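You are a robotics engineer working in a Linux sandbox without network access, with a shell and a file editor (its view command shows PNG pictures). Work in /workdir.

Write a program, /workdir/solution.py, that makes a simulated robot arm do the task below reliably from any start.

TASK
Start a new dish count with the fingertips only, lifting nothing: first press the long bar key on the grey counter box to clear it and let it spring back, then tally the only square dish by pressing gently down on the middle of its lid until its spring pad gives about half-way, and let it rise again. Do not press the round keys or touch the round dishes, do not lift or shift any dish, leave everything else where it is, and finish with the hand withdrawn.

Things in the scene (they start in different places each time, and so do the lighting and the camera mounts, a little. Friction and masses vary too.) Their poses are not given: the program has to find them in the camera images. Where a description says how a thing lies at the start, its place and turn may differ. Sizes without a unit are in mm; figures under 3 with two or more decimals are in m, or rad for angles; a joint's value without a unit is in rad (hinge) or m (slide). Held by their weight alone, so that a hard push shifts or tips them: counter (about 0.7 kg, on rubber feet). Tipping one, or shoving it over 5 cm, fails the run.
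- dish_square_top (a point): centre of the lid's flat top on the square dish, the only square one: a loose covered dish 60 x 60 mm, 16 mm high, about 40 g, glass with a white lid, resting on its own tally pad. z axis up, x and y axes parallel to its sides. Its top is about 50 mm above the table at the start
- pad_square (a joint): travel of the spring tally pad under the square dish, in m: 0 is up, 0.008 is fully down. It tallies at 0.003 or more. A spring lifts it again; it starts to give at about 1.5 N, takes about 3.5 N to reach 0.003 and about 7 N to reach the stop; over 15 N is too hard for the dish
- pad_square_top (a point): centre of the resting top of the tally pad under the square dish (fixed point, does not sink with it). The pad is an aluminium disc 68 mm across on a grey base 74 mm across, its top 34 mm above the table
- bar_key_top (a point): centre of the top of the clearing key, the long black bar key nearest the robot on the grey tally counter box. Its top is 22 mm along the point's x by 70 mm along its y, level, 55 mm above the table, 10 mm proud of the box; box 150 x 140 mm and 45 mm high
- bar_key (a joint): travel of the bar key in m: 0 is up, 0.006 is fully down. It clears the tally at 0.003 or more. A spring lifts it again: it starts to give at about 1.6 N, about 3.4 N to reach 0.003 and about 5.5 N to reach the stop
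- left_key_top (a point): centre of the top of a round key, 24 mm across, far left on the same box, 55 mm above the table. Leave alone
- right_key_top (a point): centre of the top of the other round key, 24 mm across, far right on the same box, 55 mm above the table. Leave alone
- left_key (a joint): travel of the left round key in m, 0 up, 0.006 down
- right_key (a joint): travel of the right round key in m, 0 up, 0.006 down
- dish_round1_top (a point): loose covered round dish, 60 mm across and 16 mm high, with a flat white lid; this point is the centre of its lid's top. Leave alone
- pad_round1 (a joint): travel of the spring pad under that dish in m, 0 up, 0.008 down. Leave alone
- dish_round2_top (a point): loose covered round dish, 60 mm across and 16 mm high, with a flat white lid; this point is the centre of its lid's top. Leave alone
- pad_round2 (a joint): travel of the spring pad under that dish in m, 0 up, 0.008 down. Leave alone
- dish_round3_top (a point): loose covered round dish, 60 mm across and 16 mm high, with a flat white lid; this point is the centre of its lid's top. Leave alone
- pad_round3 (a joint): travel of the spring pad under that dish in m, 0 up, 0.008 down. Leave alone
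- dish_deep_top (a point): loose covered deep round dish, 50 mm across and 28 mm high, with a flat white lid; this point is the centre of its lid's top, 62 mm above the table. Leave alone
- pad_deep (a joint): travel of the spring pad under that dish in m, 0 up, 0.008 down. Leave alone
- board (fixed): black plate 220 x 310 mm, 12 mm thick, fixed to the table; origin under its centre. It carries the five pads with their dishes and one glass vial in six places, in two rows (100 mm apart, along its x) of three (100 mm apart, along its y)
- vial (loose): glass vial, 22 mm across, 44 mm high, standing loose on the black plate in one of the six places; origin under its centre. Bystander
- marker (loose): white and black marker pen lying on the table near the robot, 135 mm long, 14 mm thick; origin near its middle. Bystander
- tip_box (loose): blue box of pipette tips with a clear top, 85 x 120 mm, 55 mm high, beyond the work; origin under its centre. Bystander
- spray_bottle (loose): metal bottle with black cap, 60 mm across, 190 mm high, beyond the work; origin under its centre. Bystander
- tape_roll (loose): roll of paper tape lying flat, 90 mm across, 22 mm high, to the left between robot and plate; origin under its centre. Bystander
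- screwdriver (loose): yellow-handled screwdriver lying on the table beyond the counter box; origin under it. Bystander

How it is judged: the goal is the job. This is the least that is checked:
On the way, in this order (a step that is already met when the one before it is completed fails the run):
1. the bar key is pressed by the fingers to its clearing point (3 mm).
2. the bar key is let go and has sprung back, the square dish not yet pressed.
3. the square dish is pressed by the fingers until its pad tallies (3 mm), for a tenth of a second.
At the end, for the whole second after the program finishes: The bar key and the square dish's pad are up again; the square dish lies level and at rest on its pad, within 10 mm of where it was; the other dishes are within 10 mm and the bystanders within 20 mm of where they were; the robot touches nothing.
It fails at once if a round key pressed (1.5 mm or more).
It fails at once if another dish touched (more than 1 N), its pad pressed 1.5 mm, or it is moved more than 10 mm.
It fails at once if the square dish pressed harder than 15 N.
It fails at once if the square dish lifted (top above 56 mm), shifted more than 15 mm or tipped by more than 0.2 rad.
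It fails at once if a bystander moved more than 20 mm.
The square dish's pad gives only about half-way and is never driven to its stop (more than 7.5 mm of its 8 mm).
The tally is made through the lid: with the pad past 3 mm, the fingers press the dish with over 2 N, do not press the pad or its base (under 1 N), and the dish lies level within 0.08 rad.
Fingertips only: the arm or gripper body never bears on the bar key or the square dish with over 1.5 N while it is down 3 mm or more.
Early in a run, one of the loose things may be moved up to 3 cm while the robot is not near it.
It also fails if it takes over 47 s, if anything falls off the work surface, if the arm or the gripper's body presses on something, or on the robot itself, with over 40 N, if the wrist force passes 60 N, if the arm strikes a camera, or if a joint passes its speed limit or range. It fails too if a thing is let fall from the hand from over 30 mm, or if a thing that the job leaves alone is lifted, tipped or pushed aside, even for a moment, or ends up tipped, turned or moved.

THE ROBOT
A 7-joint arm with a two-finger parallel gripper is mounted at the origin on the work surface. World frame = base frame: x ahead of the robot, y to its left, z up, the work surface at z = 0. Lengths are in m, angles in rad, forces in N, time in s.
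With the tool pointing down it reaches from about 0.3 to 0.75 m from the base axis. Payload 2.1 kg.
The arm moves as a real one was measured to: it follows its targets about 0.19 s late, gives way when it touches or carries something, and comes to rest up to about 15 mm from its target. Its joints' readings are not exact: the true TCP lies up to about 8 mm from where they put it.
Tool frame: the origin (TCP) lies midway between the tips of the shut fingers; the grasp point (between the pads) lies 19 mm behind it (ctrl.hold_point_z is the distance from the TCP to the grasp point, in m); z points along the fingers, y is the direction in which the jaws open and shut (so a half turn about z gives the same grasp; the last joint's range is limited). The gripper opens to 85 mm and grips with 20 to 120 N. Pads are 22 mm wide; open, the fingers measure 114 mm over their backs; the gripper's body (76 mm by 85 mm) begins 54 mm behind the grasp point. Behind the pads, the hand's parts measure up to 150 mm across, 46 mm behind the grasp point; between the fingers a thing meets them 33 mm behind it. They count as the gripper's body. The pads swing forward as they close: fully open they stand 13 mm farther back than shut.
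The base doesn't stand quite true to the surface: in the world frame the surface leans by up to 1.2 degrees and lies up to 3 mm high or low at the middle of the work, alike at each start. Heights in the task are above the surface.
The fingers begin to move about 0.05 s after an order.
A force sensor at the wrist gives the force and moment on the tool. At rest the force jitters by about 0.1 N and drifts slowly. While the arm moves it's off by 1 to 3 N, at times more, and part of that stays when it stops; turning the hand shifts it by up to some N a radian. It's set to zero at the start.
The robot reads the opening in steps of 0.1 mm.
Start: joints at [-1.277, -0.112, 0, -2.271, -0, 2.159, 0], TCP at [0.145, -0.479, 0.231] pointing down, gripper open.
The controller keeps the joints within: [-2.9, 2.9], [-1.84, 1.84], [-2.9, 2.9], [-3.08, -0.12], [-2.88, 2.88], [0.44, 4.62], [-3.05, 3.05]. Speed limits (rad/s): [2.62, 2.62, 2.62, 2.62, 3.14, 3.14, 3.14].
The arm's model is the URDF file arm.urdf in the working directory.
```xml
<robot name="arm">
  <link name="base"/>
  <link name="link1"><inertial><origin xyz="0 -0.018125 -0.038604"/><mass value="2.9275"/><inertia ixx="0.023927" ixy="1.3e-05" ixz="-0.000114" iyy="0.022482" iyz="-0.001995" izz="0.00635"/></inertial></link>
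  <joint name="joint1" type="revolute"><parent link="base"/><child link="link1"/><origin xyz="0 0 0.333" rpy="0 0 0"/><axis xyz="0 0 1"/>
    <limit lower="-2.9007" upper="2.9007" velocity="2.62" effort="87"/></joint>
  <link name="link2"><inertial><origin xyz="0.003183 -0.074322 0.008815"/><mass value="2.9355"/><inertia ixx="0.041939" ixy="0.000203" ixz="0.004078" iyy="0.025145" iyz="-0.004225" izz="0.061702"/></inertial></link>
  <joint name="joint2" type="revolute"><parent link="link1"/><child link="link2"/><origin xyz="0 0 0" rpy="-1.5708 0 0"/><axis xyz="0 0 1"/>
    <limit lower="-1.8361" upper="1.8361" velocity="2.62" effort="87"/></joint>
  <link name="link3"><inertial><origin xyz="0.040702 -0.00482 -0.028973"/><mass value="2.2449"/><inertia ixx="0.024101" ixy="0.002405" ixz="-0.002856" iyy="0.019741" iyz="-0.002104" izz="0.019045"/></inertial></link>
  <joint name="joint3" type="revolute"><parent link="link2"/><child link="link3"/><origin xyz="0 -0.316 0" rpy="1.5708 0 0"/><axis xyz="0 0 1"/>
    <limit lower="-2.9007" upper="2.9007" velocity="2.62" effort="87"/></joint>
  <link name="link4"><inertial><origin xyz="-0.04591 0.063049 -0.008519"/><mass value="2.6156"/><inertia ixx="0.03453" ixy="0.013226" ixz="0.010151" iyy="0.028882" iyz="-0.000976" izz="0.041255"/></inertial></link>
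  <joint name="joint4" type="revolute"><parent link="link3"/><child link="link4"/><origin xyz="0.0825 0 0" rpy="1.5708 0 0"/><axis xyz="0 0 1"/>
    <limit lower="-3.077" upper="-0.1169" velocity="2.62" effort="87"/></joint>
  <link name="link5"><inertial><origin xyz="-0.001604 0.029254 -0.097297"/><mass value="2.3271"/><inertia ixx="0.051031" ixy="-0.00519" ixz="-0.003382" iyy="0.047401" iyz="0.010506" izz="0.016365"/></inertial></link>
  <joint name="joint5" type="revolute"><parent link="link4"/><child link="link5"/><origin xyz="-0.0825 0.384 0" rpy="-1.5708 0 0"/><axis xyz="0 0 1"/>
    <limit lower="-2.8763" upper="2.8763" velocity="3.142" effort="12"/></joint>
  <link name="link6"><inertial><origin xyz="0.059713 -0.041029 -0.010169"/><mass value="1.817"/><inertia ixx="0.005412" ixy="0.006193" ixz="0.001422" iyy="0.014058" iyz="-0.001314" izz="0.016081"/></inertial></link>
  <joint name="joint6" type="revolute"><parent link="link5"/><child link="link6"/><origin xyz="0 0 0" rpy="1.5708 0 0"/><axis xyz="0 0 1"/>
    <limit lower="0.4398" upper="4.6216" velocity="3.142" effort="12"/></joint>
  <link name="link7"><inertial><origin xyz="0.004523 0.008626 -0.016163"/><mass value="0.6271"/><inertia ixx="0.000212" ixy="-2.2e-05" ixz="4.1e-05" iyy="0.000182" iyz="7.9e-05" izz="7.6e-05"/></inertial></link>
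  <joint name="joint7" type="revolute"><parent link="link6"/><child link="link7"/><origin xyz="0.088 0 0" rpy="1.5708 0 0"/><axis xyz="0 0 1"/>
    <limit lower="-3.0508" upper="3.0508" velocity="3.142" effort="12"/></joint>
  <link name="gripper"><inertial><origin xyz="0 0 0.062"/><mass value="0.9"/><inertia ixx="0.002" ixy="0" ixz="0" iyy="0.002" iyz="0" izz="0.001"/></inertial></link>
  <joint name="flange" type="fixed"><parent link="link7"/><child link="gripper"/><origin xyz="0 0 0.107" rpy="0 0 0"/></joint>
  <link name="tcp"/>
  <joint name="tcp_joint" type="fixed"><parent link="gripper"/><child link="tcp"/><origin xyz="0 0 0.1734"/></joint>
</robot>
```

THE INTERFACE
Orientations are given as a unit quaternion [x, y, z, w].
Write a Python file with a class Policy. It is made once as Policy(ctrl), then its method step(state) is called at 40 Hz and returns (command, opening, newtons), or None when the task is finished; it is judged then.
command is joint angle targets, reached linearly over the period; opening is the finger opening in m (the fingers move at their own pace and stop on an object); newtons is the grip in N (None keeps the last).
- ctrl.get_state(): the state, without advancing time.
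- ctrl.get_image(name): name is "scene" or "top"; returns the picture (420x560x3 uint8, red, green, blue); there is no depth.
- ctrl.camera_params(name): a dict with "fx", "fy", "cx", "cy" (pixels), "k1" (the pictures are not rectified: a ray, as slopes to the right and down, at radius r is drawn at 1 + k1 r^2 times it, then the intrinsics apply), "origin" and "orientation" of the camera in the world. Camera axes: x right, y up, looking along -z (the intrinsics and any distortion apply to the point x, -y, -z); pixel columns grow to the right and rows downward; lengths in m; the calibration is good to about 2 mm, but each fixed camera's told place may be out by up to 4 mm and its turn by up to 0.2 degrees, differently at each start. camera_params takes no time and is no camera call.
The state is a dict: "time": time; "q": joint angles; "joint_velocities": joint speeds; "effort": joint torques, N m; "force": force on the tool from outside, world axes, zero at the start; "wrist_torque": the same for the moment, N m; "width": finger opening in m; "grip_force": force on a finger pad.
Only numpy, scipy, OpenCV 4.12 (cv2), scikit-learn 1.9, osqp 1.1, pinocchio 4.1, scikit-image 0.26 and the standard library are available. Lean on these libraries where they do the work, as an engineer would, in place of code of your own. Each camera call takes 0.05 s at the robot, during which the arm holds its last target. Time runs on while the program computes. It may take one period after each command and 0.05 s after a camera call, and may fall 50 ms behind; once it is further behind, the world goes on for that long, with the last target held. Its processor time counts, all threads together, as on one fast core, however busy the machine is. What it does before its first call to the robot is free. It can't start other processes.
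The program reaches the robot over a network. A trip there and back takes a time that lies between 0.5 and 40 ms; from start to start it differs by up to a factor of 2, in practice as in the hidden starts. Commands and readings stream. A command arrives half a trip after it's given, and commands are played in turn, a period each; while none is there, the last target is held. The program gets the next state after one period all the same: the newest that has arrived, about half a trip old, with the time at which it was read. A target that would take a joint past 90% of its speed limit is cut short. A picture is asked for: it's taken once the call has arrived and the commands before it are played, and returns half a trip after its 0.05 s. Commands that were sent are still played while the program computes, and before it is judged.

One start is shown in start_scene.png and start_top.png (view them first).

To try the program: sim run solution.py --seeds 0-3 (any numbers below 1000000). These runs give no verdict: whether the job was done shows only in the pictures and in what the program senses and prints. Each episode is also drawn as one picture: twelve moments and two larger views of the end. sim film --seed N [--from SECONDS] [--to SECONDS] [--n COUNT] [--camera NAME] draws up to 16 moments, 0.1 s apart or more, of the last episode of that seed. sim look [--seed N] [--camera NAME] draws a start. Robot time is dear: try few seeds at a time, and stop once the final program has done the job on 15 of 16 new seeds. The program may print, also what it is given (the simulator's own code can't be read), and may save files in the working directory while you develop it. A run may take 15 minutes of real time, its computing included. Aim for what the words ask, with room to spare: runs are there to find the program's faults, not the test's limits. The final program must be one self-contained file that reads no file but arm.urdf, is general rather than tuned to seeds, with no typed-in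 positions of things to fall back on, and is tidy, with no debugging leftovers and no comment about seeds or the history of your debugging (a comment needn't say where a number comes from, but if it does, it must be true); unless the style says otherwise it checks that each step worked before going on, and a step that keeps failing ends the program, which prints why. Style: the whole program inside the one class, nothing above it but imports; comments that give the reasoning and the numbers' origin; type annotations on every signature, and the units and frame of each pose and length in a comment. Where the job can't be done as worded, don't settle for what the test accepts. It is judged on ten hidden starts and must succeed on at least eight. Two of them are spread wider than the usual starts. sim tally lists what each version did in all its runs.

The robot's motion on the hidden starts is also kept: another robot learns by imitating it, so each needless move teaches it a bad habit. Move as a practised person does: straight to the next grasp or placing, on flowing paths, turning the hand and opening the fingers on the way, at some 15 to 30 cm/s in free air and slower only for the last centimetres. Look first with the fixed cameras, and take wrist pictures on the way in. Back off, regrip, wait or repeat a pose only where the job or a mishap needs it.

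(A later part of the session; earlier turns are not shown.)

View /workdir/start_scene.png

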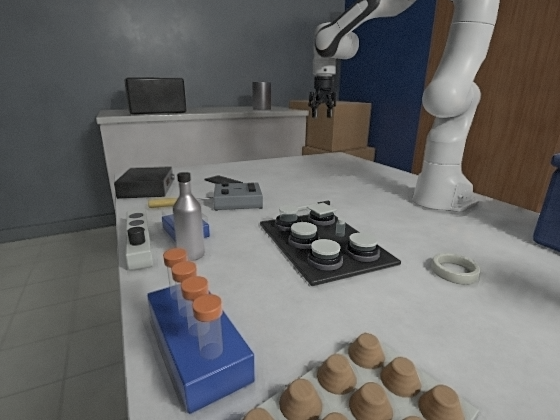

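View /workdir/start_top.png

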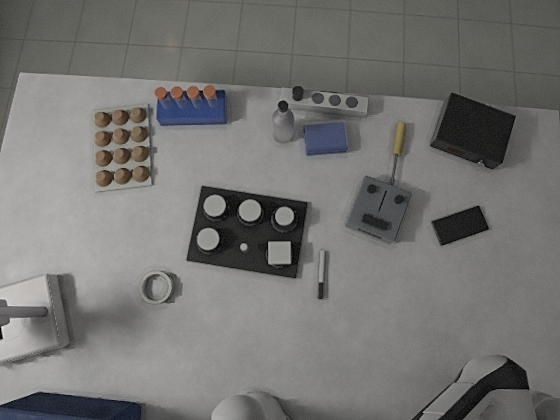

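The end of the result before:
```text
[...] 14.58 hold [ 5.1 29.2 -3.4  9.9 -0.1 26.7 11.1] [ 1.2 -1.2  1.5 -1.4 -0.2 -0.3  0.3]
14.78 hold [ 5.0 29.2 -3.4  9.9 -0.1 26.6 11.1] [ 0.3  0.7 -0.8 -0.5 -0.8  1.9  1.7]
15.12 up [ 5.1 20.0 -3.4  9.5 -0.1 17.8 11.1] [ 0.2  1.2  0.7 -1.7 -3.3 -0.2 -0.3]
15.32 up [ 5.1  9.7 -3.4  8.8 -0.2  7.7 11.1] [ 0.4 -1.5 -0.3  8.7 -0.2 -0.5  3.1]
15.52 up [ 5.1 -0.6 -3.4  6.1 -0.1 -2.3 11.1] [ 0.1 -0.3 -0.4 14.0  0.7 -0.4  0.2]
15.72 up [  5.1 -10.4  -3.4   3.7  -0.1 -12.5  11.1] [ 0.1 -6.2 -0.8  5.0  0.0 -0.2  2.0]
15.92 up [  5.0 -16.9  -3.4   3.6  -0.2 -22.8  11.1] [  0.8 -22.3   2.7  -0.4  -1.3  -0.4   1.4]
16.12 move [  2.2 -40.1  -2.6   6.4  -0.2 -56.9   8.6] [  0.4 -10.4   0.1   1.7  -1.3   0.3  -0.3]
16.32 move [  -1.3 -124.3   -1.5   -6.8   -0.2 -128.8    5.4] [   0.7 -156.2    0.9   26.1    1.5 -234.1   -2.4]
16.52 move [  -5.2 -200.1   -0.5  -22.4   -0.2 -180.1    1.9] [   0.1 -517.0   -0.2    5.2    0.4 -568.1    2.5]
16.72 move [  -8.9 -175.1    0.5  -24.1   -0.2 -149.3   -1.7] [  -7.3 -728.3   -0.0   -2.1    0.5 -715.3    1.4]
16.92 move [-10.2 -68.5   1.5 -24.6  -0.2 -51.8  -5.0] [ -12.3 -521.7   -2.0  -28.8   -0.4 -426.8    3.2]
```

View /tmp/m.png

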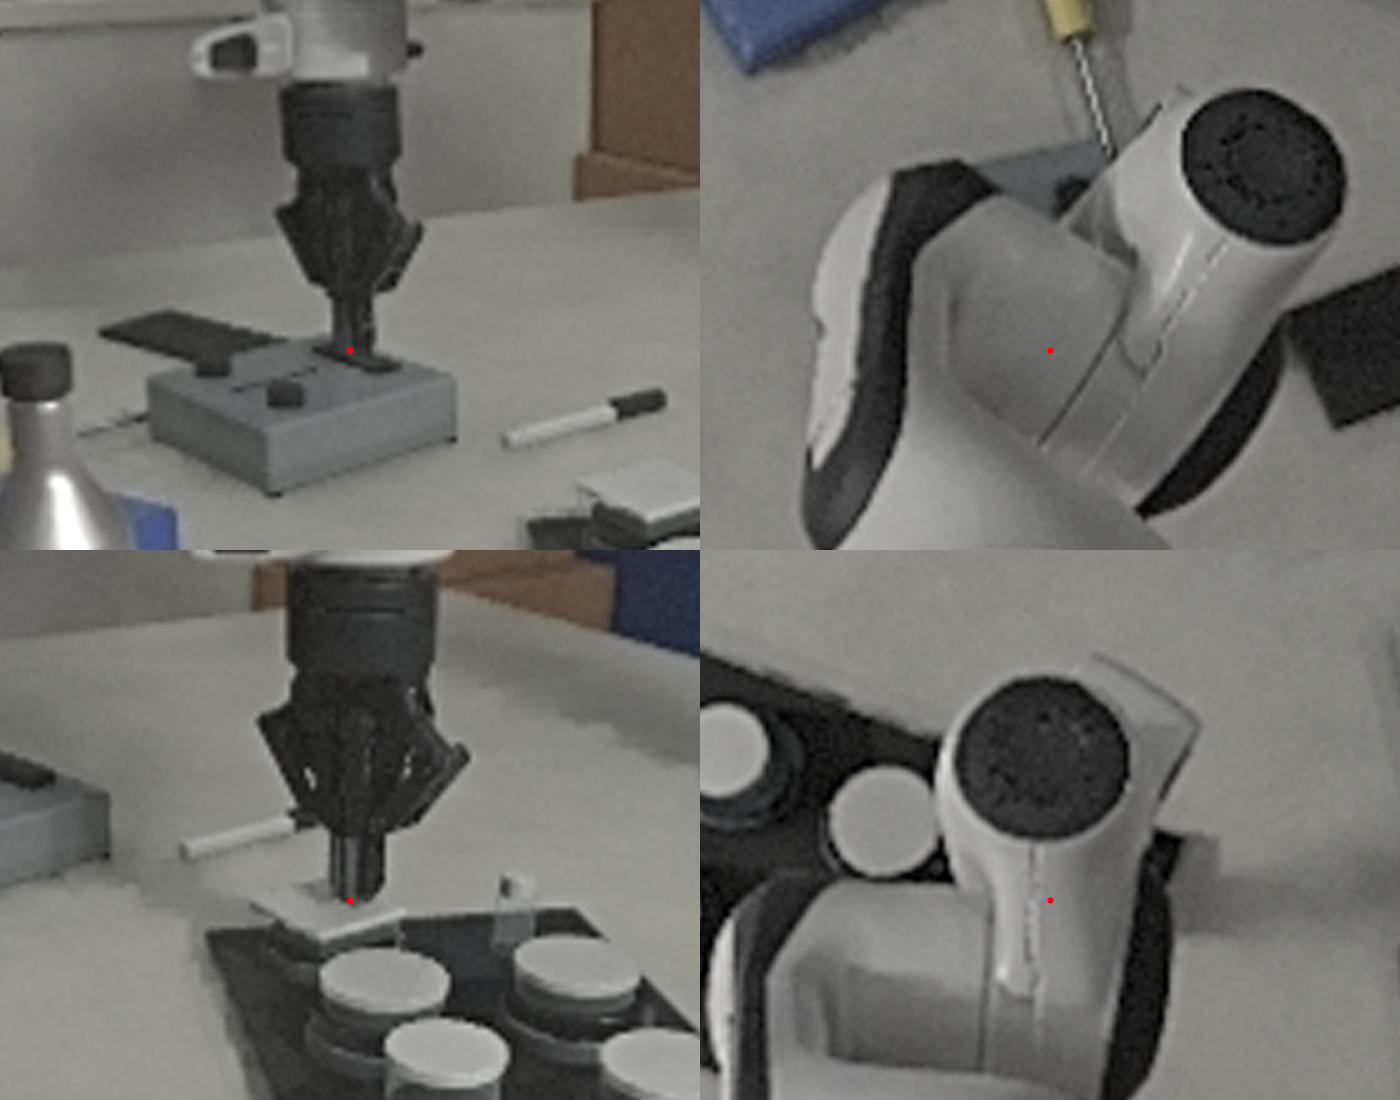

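```bash
cd /workdir; cat > /tmp/f.py <<'E'
import sys,glob,pickle,numpy as np
from scipy.signal import savgol_filter as sg
np.set_printoptions(precision=4,suppress=True,linewidth=200,floatmode='fixed')
log,ims=pickle.load(open(sorted(glob.glob('/workdir/data/r*.pkl'))[-1],'rb'))
q=np.array([l['q'] for l in log]);c=np.array([l['cmd'] for l in log]);v=np.array([l['joint_velocities'] for l in log])
F=np.array([l['force'] for l in log]); a=sg(v,9,2,deriv=1,delta=.025,axis=0)
for d in (0,1,2,3):
  print('delay',d)
  for j in range(7):
    m=(abs(v[:,j])>.012)&(F[:,2]<1.3); m[:5]=False
    if m.sum()<10: continue
    A=np.c_[v[:,j],np.sign(v[:,j]),a[:,j],np.ones(len(v))][m]; y=(np.roll(c,d,0)-q)[m,j]
    x=np.linalg.lstsq(A,y,rcond=None)[0]; print(j+1,x,(A@x-y).std())
print(np.diff([l['time'] for l in log])[:20])
E
python3 /tmp/f.py
```

```text
delay 0
1 [0.2067 0.0108 0.0223 0.0035] 0.003172758739188289
2 [ 0.2335  0.0217  0.0349 -0.0061] 0.006903649998202013
3 [-0.1064  0.0100  0.0342 -0.0129] 0.0011477629265428722
4 [0.3039 0.0034 0.0390 0.0032] 0.011191692926089196
6 [ 0.2036  0.0185  0.0303 -0.0012] 0.007768907112852162
7 [ 0.2395  0.0126  0.0203 -0.0055] 0.0036815676692076808
delay 1
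1 [0.1845 0.0104 0.0174 0.0032] 0.003105290291917994
2 [ 0.2173  0.0204  0.0289 -0.0057] 0.005688193969444186
3 [-0.0982  0.0099  0.0333 -0.0127] 0.0010983462367688361
4 [0.2809 0.0042 0.0334 0.0031] 0.010057808088769864
6 [ 0.1868  0.0180  0.0258 -0.0012] 0.007107405921528659
7 [ 0.2173  0.0119  0.0148 -0.0053] 0.003655099481392516
delay 2
1 [0.1616 0.0101 0.0130 0.0030] 0.003068568810162949
2 [ 0.1998  0.0193  0.0233 -0.0053] 0.0048010378873858525
3 [-0.0888  0.0098  0.0323 -0.0126] 0.001047074406260667
4 [0.2573 0.0049 0.0282 0.0030] 0.009055886170518924
6 [ 0.1686  0.0177  0.0216 -0.0012] 0.006596188381776002
7 [ 0.1943  0.0114  0.0099 -0.0052] 0.0036688891127270537
delay 3
1 [0.1382 0.0099 0.0092 0.0029] 0.003060587424041879
2 [ 0.1810  0.0183  0.0180 -0.0051] 0.004254087935002523
3 [-0.0785  0.0096  0.0312 -0.0125] 0.0009966301339674243
4 [0.2332 0.0056 0.0233 0.0029] 0.008181016485412402
6 [ 0.1493  0.0174  0.0179 -0.0013] 0.006210628175521074
7 [ 0.1706  0.0111  0.0055 -0.0051] 0.003700708405656499
[0.0833 0.0250 0.0250 0.0250 0.0250 0.0250 0.0250 0.0250 0.0250 0.0250 0.0250 0.0250 0.0250 0.0250 0.0250 0.0250 0.0250 0.0250 0.0250 0.0250]
```

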